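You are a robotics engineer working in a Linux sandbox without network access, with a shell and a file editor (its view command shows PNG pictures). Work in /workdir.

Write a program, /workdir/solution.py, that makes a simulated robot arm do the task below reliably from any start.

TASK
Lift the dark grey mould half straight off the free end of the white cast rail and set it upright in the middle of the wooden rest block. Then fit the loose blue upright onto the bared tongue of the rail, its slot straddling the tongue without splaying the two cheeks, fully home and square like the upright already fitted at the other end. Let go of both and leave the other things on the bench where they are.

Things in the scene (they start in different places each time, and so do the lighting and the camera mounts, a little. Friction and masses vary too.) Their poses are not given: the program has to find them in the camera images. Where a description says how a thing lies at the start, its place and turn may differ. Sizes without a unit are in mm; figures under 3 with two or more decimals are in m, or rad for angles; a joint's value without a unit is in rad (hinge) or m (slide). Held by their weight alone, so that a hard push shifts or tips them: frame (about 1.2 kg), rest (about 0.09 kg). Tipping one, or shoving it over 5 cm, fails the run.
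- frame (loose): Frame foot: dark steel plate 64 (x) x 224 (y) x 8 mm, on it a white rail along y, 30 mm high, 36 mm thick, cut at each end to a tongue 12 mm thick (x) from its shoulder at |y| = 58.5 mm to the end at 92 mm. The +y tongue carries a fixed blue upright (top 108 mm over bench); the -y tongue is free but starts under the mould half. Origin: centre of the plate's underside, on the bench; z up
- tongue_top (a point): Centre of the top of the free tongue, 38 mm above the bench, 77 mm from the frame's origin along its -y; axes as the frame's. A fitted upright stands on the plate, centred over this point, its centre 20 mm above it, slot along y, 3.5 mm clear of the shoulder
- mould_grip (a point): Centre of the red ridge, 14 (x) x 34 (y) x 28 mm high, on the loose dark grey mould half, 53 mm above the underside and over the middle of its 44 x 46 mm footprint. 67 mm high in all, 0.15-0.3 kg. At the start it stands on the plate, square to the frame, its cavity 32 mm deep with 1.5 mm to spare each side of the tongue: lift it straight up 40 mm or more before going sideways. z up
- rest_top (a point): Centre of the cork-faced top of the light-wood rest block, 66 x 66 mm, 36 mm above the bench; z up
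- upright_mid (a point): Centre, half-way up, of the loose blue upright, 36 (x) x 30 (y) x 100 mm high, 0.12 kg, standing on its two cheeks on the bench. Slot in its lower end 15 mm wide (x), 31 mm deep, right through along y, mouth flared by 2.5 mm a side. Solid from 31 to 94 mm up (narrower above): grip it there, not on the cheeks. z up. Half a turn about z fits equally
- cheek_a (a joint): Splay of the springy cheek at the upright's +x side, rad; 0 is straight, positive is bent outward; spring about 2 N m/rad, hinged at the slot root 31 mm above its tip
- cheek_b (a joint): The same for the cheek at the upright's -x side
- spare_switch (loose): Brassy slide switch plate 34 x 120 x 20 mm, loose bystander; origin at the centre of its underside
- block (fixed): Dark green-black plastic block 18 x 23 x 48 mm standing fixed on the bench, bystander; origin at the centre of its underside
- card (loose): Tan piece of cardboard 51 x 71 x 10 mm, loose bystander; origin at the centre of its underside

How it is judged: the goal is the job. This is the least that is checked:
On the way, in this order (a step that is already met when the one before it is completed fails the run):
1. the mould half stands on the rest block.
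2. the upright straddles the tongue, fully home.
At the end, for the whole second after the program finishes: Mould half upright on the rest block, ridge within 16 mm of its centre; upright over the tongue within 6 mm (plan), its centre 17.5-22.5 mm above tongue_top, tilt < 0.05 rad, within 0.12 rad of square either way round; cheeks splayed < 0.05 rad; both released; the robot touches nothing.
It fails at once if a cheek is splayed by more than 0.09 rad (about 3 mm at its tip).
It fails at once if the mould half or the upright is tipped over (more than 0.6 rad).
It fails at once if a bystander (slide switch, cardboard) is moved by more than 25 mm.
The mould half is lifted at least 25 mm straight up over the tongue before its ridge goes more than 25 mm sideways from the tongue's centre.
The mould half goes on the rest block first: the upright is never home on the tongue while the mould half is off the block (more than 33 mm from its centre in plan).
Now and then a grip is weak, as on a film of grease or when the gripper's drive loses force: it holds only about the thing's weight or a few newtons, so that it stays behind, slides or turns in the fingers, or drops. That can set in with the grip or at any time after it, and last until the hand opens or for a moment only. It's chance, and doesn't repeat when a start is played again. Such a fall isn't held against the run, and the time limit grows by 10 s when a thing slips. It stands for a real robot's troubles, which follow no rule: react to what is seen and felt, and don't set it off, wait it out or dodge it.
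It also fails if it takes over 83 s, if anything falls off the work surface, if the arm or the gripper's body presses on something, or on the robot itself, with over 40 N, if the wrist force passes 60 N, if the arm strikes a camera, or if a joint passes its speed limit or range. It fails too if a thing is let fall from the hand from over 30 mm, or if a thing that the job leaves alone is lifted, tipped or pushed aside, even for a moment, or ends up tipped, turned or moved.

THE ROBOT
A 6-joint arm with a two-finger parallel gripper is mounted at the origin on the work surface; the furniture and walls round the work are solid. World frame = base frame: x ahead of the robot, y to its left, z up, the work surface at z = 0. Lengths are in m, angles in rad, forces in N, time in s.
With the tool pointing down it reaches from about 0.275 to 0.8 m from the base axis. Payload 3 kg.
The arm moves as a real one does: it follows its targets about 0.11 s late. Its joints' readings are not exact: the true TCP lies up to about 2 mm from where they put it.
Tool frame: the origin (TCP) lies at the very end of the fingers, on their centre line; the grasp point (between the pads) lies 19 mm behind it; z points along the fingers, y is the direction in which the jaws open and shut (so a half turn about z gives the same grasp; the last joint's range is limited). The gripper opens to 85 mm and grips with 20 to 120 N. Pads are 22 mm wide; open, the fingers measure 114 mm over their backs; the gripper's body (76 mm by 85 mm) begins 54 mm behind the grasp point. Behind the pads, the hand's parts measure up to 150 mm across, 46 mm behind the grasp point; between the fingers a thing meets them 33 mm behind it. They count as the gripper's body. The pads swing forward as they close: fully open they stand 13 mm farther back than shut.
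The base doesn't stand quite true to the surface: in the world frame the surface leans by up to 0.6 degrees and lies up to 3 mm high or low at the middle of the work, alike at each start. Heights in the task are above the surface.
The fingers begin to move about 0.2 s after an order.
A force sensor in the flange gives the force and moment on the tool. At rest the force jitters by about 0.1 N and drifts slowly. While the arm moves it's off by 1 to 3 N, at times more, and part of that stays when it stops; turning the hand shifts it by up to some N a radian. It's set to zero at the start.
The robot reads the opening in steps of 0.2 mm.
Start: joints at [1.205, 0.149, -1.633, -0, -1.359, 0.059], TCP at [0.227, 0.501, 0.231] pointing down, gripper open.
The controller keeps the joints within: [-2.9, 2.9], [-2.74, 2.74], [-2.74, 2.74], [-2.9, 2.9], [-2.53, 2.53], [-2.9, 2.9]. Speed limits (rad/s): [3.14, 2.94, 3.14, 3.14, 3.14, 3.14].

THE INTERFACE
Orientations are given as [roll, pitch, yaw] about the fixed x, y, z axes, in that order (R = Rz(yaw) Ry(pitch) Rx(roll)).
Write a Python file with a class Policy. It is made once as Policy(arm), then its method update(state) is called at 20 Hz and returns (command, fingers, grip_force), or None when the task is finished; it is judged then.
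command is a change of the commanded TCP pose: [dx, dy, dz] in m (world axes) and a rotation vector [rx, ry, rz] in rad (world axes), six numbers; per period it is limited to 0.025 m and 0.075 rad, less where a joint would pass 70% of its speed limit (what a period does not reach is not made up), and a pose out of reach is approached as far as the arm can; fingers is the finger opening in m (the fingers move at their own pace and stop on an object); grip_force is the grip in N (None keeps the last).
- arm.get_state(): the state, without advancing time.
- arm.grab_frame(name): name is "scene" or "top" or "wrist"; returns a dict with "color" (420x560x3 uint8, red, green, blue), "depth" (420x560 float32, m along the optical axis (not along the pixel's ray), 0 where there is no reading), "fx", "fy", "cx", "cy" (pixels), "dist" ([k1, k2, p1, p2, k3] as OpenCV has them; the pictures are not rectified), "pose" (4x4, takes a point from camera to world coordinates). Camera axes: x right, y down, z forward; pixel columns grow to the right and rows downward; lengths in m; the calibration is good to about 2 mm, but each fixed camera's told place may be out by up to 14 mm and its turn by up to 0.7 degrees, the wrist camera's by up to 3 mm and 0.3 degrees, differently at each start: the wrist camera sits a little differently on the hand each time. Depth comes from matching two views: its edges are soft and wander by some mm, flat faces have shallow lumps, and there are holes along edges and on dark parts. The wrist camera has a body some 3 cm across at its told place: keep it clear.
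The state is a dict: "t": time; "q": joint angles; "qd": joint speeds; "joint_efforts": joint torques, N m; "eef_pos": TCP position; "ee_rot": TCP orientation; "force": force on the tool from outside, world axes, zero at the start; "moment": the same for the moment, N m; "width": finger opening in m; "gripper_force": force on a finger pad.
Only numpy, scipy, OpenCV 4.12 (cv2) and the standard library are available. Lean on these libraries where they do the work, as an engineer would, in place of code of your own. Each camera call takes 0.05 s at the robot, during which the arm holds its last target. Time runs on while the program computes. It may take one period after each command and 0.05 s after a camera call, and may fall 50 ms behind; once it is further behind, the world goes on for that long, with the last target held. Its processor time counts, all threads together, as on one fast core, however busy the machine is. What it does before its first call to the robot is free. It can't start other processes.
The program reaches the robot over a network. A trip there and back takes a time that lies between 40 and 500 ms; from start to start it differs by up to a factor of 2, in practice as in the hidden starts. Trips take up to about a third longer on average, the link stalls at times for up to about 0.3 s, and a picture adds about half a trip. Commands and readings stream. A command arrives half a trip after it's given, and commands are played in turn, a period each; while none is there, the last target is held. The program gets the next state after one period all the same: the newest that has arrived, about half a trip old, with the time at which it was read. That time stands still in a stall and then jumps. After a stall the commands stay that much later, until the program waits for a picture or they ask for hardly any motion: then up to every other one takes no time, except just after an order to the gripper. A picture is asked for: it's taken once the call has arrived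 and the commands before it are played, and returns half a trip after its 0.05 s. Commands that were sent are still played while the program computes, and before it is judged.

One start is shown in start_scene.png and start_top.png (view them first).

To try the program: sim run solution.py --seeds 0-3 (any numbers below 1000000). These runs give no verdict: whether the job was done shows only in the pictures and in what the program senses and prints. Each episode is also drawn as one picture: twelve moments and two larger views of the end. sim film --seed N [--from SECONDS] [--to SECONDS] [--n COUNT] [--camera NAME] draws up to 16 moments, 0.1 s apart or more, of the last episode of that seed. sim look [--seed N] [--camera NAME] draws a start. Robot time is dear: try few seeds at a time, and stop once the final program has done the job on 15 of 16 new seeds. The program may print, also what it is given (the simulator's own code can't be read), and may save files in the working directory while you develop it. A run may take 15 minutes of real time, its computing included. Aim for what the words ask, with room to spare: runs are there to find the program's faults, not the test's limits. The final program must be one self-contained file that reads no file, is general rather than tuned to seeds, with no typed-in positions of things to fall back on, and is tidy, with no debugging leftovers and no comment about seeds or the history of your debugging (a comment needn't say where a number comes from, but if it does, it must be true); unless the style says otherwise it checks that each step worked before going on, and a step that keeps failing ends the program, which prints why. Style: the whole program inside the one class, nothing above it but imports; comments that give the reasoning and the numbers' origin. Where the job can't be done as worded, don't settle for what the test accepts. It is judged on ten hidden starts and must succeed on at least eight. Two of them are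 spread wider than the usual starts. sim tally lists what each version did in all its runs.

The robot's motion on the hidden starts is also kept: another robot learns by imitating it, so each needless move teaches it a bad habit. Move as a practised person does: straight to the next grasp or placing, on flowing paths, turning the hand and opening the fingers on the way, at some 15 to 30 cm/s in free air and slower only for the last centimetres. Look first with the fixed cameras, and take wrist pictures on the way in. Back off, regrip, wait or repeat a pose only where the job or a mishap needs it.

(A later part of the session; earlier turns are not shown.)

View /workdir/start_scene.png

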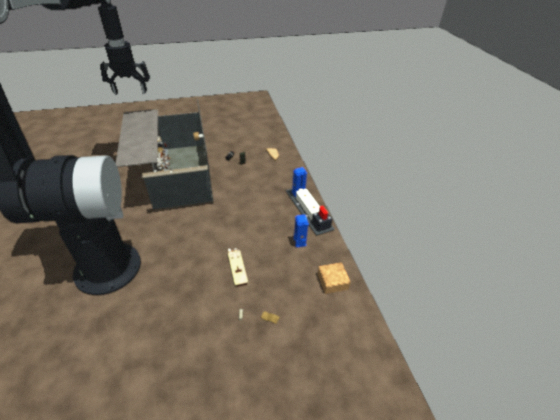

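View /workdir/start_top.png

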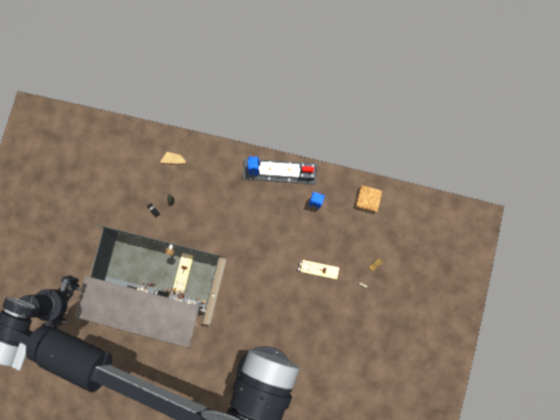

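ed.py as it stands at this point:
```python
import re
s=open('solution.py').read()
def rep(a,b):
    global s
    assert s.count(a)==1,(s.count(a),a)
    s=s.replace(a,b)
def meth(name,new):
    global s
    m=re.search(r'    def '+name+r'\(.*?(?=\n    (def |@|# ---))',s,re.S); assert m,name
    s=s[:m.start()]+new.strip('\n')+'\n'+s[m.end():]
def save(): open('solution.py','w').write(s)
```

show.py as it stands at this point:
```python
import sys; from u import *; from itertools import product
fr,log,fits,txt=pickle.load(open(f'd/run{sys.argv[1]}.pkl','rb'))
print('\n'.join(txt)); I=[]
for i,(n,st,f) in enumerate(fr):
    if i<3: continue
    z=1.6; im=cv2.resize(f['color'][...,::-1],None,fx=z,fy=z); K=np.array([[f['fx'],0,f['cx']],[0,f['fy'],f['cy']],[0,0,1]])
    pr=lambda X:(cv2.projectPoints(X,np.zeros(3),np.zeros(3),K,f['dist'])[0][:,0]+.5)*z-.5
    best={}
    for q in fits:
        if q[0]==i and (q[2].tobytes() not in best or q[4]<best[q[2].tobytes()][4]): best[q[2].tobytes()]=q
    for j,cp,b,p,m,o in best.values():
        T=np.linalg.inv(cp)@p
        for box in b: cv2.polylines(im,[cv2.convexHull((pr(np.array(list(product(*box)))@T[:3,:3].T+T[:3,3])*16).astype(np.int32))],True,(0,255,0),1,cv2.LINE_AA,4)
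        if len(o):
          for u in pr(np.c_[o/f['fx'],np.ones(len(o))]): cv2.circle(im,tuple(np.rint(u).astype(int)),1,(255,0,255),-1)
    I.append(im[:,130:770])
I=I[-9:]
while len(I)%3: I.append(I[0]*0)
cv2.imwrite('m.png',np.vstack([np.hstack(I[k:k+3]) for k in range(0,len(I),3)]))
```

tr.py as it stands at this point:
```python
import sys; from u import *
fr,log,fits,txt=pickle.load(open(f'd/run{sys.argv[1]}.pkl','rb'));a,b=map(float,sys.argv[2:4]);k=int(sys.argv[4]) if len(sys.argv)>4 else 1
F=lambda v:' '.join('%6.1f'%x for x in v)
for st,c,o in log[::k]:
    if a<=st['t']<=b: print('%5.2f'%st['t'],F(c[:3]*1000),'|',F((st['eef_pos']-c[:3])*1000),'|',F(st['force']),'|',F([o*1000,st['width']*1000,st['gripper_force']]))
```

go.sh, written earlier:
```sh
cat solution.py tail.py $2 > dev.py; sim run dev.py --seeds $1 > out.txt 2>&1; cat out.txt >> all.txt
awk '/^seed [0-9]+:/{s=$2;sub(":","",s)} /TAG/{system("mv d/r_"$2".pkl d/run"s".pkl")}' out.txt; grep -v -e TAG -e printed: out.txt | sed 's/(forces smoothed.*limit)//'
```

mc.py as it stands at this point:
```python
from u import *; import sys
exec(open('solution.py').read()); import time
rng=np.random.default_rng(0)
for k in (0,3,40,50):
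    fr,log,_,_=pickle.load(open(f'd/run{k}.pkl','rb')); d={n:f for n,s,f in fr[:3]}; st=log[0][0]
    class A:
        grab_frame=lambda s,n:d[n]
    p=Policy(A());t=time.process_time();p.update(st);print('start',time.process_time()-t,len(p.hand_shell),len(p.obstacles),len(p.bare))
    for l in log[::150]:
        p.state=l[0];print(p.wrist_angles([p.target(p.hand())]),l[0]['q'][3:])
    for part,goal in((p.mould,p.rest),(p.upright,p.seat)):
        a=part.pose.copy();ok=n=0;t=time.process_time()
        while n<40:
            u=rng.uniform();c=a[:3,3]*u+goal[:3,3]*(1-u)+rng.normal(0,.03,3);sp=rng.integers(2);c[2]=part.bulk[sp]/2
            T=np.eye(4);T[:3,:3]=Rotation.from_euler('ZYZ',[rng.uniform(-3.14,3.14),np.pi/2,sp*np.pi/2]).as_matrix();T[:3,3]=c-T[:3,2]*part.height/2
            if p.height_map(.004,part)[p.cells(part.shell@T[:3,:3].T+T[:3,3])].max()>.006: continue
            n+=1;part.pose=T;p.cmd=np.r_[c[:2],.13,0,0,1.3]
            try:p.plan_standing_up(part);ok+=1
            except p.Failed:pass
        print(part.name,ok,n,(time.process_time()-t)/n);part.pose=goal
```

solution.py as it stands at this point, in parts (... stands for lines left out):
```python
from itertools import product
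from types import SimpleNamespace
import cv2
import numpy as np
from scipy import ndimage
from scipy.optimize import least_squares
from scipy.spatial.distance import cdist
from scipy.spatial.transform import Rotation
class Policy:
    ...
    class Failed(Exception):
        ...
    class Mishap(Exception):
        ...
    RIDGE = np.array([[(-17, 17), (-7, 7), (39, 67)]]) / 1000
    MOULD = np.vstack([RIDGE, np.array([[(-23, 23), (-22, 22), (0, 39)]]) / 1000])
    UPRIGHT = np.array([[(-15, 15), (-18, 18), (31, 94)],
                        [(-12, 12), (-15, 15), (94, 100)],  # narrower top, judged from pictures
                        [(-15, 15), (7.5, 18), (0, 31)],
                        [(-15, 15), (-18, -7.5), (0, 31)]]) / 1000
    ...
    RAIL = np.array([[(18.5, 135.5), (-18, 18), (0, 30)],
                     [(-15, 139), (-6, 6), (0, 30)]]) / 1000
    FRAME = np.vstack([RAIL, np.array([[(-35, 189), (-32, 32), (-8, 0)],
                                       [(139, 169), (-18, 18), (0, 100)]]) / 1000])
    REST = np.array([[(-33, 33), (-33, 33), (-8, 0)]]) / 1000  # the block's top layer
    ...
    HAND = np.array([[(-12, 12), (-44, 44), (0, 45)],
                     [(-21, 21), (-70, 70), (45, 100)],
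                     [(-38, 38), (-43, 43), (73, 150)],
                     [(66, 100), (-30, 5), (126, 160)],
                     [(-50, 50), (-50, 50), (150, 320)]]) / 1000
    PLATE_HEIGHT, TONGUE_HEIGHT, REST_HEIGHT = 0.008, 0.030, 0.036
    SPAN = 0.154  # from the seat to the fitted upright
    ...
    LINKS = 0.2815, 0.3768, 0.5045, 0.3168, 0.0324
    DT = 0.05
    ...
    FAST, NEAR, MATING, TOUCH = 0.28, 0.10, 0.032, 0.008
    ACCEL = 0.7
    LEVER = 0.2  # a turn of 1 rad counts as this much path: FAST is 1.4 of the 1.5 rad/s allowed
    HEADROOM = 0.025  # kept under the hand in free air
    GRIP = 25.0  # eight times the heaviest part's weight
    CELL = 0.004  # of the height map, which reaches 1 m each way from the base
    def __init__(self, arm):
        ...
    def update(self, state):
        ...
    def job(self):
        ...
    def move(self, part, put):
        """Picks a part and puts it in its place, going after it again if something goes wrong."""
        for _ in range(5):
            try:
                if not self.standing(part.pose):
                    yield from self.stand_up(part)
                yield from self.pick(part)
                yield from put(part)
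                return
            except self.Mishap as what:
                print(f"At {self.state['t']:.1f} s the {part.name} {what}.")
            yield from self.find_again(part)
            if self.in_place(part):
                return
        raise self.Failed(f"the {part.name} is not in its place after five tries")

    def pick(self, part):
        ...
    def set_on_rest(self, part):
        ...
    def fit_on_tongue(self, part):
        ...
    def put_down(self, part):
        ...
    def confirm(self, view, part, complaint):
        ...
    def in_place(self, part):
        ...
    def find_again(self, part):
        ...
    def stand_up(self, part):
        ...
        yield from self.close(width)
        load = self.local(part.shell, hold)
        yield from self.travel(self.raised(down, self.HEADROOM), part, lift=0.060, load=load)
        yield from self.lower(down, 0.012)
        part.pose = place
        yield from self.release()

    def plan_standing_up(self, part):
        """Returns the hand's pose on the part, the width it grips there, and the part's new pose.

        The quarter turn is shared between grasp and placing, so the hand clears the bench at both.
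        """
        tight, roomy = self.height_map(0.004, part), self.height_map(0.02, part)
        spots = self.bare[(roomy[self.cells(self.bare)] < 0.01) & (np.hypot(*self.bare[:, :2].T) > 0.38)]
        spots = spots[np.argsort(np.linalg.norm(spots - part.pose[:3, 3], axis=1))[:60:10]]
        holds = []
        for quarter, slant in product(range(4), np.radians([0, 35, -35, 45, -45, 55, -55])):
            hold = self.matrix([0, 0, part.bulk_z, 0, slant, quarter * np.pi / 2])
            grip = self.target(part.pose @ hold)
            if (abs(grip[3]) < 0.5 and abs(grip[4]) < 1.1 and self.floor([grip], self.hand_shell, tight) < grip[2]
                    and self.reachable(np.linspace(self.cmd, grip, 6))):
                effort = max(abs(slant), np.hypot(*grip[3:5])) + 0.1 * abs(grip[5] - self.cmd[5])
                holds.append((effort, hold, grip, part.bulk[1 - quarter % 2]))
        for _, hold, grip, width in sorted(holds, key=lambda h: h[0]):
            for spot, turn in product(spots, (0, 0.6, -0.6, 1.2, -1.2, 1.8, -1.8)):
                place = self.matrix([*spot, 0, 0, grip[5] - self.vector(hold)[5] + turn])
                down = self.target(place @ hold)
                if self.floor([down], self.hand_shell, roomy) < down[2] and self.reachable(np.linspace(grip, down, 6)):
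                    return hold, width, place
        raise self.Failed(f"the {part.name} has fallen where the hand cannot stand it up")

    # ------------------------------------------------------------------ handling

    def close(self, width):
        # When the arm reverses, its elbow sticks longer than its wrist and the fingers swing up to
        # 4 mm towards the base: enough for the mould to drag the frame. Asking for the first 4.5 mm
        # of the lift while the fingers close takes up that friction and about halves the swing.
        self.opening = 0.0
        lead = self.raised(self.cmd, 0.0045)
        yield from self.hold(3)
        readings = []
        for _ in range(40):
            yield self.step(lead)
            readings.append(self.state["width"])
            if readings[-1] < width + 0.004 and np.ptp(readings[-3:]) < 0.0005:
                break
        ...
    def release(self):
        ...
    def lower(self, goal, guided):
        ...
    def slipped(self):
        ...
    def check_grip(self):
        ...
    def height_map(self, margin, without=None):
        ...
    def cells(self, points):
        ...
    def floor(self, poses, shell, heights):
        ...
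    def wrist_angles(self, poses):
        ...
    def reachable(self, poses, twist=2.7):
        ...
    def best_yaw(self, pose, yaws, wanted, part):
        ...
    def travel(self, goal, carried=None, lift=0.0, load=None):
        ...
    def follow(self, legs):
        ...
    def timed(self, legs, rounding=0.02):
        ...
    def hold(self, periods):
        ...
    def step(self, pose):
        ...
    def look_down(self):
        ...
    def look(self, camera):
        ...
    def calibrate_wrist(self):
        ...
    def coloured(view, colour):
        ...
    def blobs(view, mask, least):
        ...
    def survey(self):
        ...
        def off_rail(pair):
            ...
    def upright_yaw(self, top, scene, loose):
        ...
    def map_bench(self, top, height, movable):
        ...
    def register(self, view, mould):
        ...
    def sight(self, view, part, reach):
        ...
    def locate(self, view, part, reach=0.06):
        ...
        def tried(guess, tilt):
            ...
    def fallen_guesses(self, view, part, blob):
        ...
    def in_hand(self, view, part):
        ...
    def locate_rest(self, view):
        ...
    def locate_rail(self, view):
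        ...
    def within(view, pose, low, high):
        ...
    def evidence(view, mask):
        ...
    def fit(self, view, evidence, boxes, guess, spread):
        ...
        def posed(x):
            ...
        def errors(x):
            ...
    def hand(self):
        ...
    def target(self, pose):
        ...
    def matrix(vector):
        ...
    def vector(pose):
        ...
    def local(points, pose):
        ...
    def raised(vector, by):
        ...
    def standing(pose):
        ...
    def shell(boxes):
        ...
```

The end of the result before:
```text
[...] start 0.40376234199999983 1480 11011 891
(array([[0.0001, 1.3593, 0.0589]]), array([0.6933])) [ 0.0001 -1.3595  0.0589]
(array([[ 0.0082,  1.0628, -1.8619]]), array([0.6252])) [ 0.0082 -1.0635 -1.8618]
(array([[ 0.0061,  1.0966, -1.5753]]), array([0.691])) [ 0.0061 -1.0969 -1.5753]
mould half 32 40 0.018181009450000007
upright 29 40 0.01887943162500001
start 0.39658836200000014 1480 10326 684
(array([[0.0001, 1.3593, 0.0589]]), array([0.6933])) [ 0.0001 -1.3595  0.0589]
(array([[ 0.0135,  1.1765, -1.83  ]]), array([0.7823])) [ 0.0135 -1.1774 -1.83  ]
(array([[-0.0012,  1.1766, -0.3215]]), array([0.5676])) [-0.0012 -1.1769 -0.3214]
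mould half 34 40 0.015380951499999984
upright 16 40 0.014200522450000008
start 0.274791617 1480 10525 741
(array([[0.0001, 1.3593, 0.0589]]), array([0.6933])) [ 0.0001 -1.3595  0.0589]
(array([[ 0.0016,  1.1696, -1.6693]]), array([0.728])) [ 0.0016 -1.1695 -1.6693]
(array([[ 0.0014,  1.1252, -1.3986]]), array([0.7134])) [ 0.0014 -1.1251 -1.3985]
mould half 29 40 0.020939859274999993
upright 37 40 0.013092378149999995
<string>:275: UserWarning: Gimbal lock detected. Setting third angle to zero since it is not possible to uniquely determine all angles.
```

```bash
cd /workdir; python3 - <<'E'
from ed import *
meth('plan_standing_up','''
    def plan_standing_up(self, part):
        """Returns the hand's pose on the part, the width it grips there, and the part's new pose.

        The quarter turn is shared between grasp and placing, so the hand clears the bench at both.
        The last resort, where a slanted hand has no room, is to grip from above and lay the part
        down again in the open.
        """
        tight, roomy = self.height_map(0.004, part), self.height_map(0.02, part)
        spots = self.bare[(self.height_map(0.06, part)[self.cells(self.bare)] < 0.015)
                          & (np.hypot(*self.bare[:, :2].T) > 0.38)]
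        spots = spots[np.argsort(np.linalg.norm(spots - part.pose[:3, 3], axis=1))[:60:10]]
        holds = []
        for quarter, slant in product(range(4), np.radians([0, 35, -35, 45, -45, 55, -55, 90, -90])):
            hold = self.matrix([0, 0, part.bulk_z, 0, slant, quarter * np.pi / 2])
            if (part.pose @ hold)[2, 2] < np.cos(1.1):
                continue
            grip = self.target(part.pose @ hold)
            if (abs(grip[3]) < 0.5 and self.floor([grip], self.hand_shell, tight) < grip[2]
                    and self.reachable(np.linspace(self.cmd, grip, 6))):
                effort = max(abs(slant), np.hypot(*grip[3:5])) + 0.1 * abs(grip[5] - self.cmd[5])
                holds.append((effort, hold, grip, quarter, abs(slant) > 1.5))
        for _, hold, grip, quarter, stays_lying in sorted(holds, key=lambda h: h[0]):
            for spot, turn in product(spots, (0, 0.6, -0.6, 1.2, -1.2, 1.8, -1.8)):
                if stays_lying:
                    place = self.matrix([0, 0, 0, 0, 0, turn]) @ part.pose
                    place[:3, 3] = spot - [*(part.bulk_z * place[:2, 2]), (part.shell @ place[2, :3]).min()]
                else:
                    place = self.matrix([*spot, 0, 0, grip[5] - quarter * np.pi / 2 + turn])
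                down = self.target(place @ hold)
                if self.floor([down], self.hand_shell, roomy) < down[2] and self.reachable(np.linspace(grip, down, 6)):
                    return hold, part.bulk[1 - quarter % 2], place
        raise self.Failed(f"the {part.name} has fallen where the hand cannot grip it")
''')
rep("""                    yield from self.stand_up(part)
""","""                    yield from self.stand_up(part)
                    continue
""")
rep("for _ in range(5):","for _ in range(6):");rep("after five tries","after six tries")
save()
E
python3 mc.py | grep -e mould -e upright;  bash go.sh 1,3 t3u.py; (cat t3.py; echo "WIDTH=.014;WHEN=20")>t3m.py; bash go.sh 24,8 t3m.py
```

```text
mould half 40 40 0.028608560650000003
upright 38 40 0.029677876074999998
mould half 36 40 0.03019600575000001
upright 36 40 0.03149372415
mould half 37 40 0.024387874900000005
upright 35 40 0.024474258724999975
mould half 36 40 0.032681951300000026
upright 39 40 0.028976261700000006
seed 1: ran (33.98 s, 0.59 s of it while the program computed)
  peaks : {'wrist_N': 15.19, 'joint_speed': 0.54}
    3.04 rail [ 7.3  0.1 -0.   0.   0.  -5.6] m 0.41
    3.04 shift [ 13.1 -24.5  -0.2] cam 1.8 mould [-7.1 -0.1  0.   0.   0.  -5.1]
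    6.53 in hand mould half [ -1.3  -0.1 -45.   -0.   18.    0. ]
    7.69 lower err [0.2 0.2] end z 0.3
    8.09 in place mould half True [  1.1  -0.4  -0.1   0.    0.  -14.6]
    At 13.7 s the upright slipped out of the fingers.
    15.66 in place upright False [-208.7   28.6    9.6 1567.3   16.5  322. ]
    15.66 in place upright False [-208.7   28.6    9.6 1567.3   16.5  322. ]
    15.66 fallen [ 585.7 -123.2   17.3] [94.  34.   0.3]
    15.66 plan [ 638.3 -104.1   17.5  -23.3  781.8  330.7] [ 583.6 -111.2   55.8    0.  -785.4  330.7] 0.03
    22.99 lower err [0.6 1.2] end z -0.7
    29.07 in hand upright [ -1.4  -0.3 -64.6  -1.3   9.    3.3]
    29.07 rail [-0.   0.7  0.2  0.   0.  -3.4] m 0.51
    31.31 lower err [1.8 0.4] end z -0.3
    32.41 rail [ 0.2 -0.2  0.1  0.   0.   2.6] m 0.45
    32.41 in place upright True [-0.3 -0.2 -0.   0.6 11.3  3.9]
    Done: the mould half is on the rest block and the upright is home.
seed 3: ran (33.08 s, 0.61 s of it while the program computed)
  peaks : {'wrist_N': 18.83, 'joint_speed': 0.46}
    3.61 rail [ -2.5  -0.    0.    0.    0.  -16.5] m 0.44
    3.61 shift [-2.  11.1 -0.1] cam -0.3 mould [ -6.9  -0.1  -0.    0.    0.  -10.6]
    6.94 in hand mould half [ -1.   -0.1 -45.3   0.    9.2  -0. ]
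    8.18 lower err [0.6 0.2] end z 0.1
    8.57 in place mould half True [   0.3   -0.4    0.1    0.     0.  -159.8]
    13.62 in hand upright [  -91.9   -38.2  -110.1 -1107.7  1217.9  -836.8]
    13.62 rail [ 0.   1.1 -0.   0.   0.  -5.8] m 0.41
    At 14.2 s the upright slipped out of the fingers.
    14.87 in place upright False [  -33.3   -66.      9.7  1579.5    -6.8 -1612.5]
    14.87 in place upright False [  -33.3   -66.      9.7  1579.5    -6.8 -1612.5]
    14.87 fallen [ 642.5 -159.5   17.5] [-18.5 -98.3  -0.9]
    14.87 plan [ 632.1 -214.5   17.1   -9.8 -794.1 1391.2] [ 479.5 -146.    55.9   -0.   785.4 1391.2] 0.03
    21.88 lower err [0.3 0.2] end z -0.5
    28.22 in hand upright [  1.2  -0.2 -64.4  -0.3   2.7   3.3]
    28.22 rail [ 0.1  0.2  0.1  0.   0.  -2.2] m 0.45
    30.40 lower err [1.3 0.4] end z -0.2
    31.50 rail [ 0.   0.  -0.1  0.   0.  -0.2] m 0.45
    31.50 in place upright True [-0.1 -0.1  0.3  3.5  9.4 -9.6]
    Done: the mould half is on the rest block and the upright is home.
seed 1 drawn, picture: /workdir/pics/film_25_1.png
seed 3 drawn, picture: /workdir/pics/film_25_3.png
2 run
seed 24: ran (25.75 s, 0.22 s of it while the program computed)
  peaks : {'wrist_N': 22.41, 'joint_speed': 0.44}
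    3.04 rail [  5.7  -0.   -0.1   0.    0.  -14.8] m 0.41
    3.04 shift [ 10.3 -19.1  -2.3] cam 2.1 mould [-7.3 -0.1  0.1  0.   0.   8. ]
    At 6.3 s the mould half slipped out of the fingers.
    7.02 in place mould half False [ 363.1 -110.3  -35.5    0.     0.    13.2]
    7.02 in place mould half False [ 363.1 -110.3  -35.5    0.     0.    13.2]
    12.06 in hand mould half [ -1.2  -0.1 -45.3   0.    7.    0. ]
    13.24 lower err [0.1 0.1] end z -0.1
    13.60 in place mould half True [  0.4  -0.2  -0.1   0.    0.  -14.7]
    20.40 in hand upright [  1.    0.1 -64.9   3.7   7.9  16.4]
    20.40 rail [ 0.   1.1  0.3  0.   0.  -7.5] m 0.44
    22.78 lower err [0.4 0.5] end z -0.2
    24.07 rail [-0.3  0.2 -0.2  0.   0.  -2.3] m 0.44
    24.07 in place upright True [  0.1  -0.4   0.3   5.8  15.1 -19.7]
    Done: the mould half is on the rest block and the upright is home.
seed 8: ran (33.47 s, 0.38 s of it while the program computed)
  peaks : {'wrist_N': 12.15, 'joint_speed': 0.56}
    3.23 rail [ 2.6 -0.3 -0.   0.   0.  -6.3] m 0.50
    3.23 shift [-1.1  4.5 -0.6] cam 1.0 mould [ -6.8   0.3   0.    0.    0.  -17.1]
    At 6.6 s the mould half slipped out of the fingers.
    7.29 in place mould half False [ 101.4  -78.1  -12.5 1587.4   -0.7  928.9]
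    7.29 in place mould half False [ 101.4  -78.1  -12.5 1587.4   -0.7  928.9]
    7.29 fallen [ 610.6 -170.1   22.9] [66.9 74.3 -1.7]
    7.29 plan [ 622.6 -156.7   22.6    0.9  802.   839.1] [ 609.   -17.9   17.4   -0.  -785.4  839.1] 0.046
    14.16 lower err [0.5 3.1] end z 0.2
    21.03 in hand mould half [ -1.2  -0.3 -47.2  -0.   30.1  -0. ]
    22.24 lower err [0.2 0.3] end z 0.3
    22.59 in place mould half True [   -0.3    -0.8     0.1     0.      0.  -2110.6]
    28.59 in hand upright [  0.3  -0.2 -65.1   0.1  16.    0.2]
    28.59 rail [-0.2  0.4  0.3  0.   0.  -2. ] m 0.49
    30.84 lower err [0.5 0.5] end z -0.3
    31.94 rail [-0.1 -0.3 -0.1  0.   0.   1.5] m 0.46
    31.94 in place upright True [ 0.1 -0.7  0.1 -4.2 11.7  9.8]
    Done: the mould half is on the rest block and the upright is home.
seed 8 drawn, picture: /workdir/pics/film_27_8.png
seed 24 drawn, picture: /workdir/pics/film_27_24.png
2 run
```

```bash
cd /workdir; sim film --seed 3 --from 13 --to 28 --n 16 | awk '{print $2}' | xargs -I{} cp {} m2.png; python3 show.py 8 >/dev/null; python3 tr.py 1 29.2 31.4 2;python3 tr.py 24 3 25 1 | awk '{if($12>14)print}'
```

View /workdir/m2.png

View /workdir/m.png

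```text
29.26  608.9   86.3  135.4 |    0.9    0.2    7.1 |    0.9    1.4   -1.2 |    0.0   35.5   31.0
29.36  608.4   86.7  126.4 |    0.9   -0.1   14.5 |    1.1    1.1   -0.8 |    0.0   35.5   31.0
29.46  608.1   86.9  116.6 |    0.9   -0.5   22.4 |    1.3    1.5   -0.3 |    0.0   35.5   31.0
29.57  608.0   87.0  110.5 |    3.4    0.1   22.9 |    2.6    1.3   -0.1 |    0.0   35.5   31.0
29.67  608.0   87.0  107.3 |    2.3    1.6   14.8 |    2.9    2.3   -1.4 |    0.0   35.5   31.0
29.76  608.0   87.0  104.2 |    0.3    1.9    9.2 |    0.7    1.6   -2.0 |    0.0   35.5   31.0
29.86  608.0   87.0  101.0 |   -0.1    2.0    7.8 |    2.0    1.5   -0.8 |    0.0   35.5   31.0
29.97  608.0   87.0   97.9 |    0.2    2.2    7.9 |    1.4    2.1   -0.3 |    0.0   35.5   31.0
30.06  608.0   87.0   94.8 |    0.2    2.2    8.2 |    0.9    1.3   -0.2 |    0.0   35.5   31.0
30.17  608.0   87.0   91.6 |    0.1    1.2    7.7 |    1.5    2.0   -1.3 |    0.0   35.5   31.0
30.26  608.0   87.0   88.5 |    0.1    0.6    7.8 |    1.4    2.1   -1.2 |    0.0   35.5   31.0
30.35  608.0   87.0   85.3 |    0.1    0.3    8.0 |    1.8    1.7   -0.7 |    0.0   35.5   31.0
30.46  608.0   87.0   82.2 |    0.1    0.2    7.7 |    2.1    2.2   -1.4 |    0.0   35.5   31.0
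30.55  608.0   87.0   79.1 |    0.1    0.2    7.9 |    1.2    1.7   -1.0 |    0.0   35.5   31.0
30.66  608.0   87.0   75.9 |    0.1    0.2    7.6 |    1.3    1.9   -0.9 |    0.0   35.5   31.0
30.75  608.0   87.0   73.4 |    0.1    0.2    7.2 |    0.9    2.2   -1.0 |    0.0   35.5   31.0
30.86  608.0   87.0   72.6 |    0.1    0.2    4.6 |    1.9    1.3   -0.5 |    0.0   35.5   31.0
30.95  608.0   87.0   71.9 |    0.1    0.2    2.8 |    1.5    1.5   -1.2 |    0.0   35.5   31.0
31.05  608.0   87.0   71.1 |   -0.0    0.2    2.2 |    1.0    1.4   -1.6 |    0.0   35.5   31.0
31.16  608.0   87.0   70.3 |    0.1    0.2    2.3 |    1.0    1.6   -1.1 |    0.0   35.5   31.0
31.25  608.0   87.0   71.3 |    0.4    0.2    1.0 |    1.0    1.5    4.4 |    0.0   35.5   31.6
31.36  608.0   87.0   71.3 |    0.7    0.3    0.8 |    0.4    0.5   10.0 |   62.0   35.5   32.3
22.88  515.8    0.8   69.5 |    0.9    0.2    0.7 |   -2.6   -0.1   15.3 |   62.0   35.5   33.6
22.93  515.8    0.8   69.5 |    1.1    0.2    0.5 |   -2.6   -0.6   18.3 |   62.0   35.5   33.9
22.98  515.8    0.8   69.5 |    1.2    0.2    0.4 |   -2.7   -0.5   21.7 |   62.0   35.5   34.3
23.03  515.8    0.8   69.5 |    1.3    0.2    0.4 |   -2.9   -0.7   22.2 |   62.0   35.5   34.5
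23.07  515.8    0.8   69.5 |    1.3    0.2    0.4 |   -2.5   -0.8   22.4 |   62.0   35.5   34.5
23.12  515.8    0.8   69.5 |    1.3    0.2    0.4 |   -2.7   -0.8   22.3 |   62.0   35.5   34.5
23.18  515.8    0.8   69.5 |    1.3    0.2    0.4 |   -2.5   -0.9   22.4 |   62.0   35.5   34.5
23.23  515.8    0.8   69.5 |    1.3    0.2    0.4 |   -2.7   -0.8   22.3 |   62.0   35.5   34.5
```

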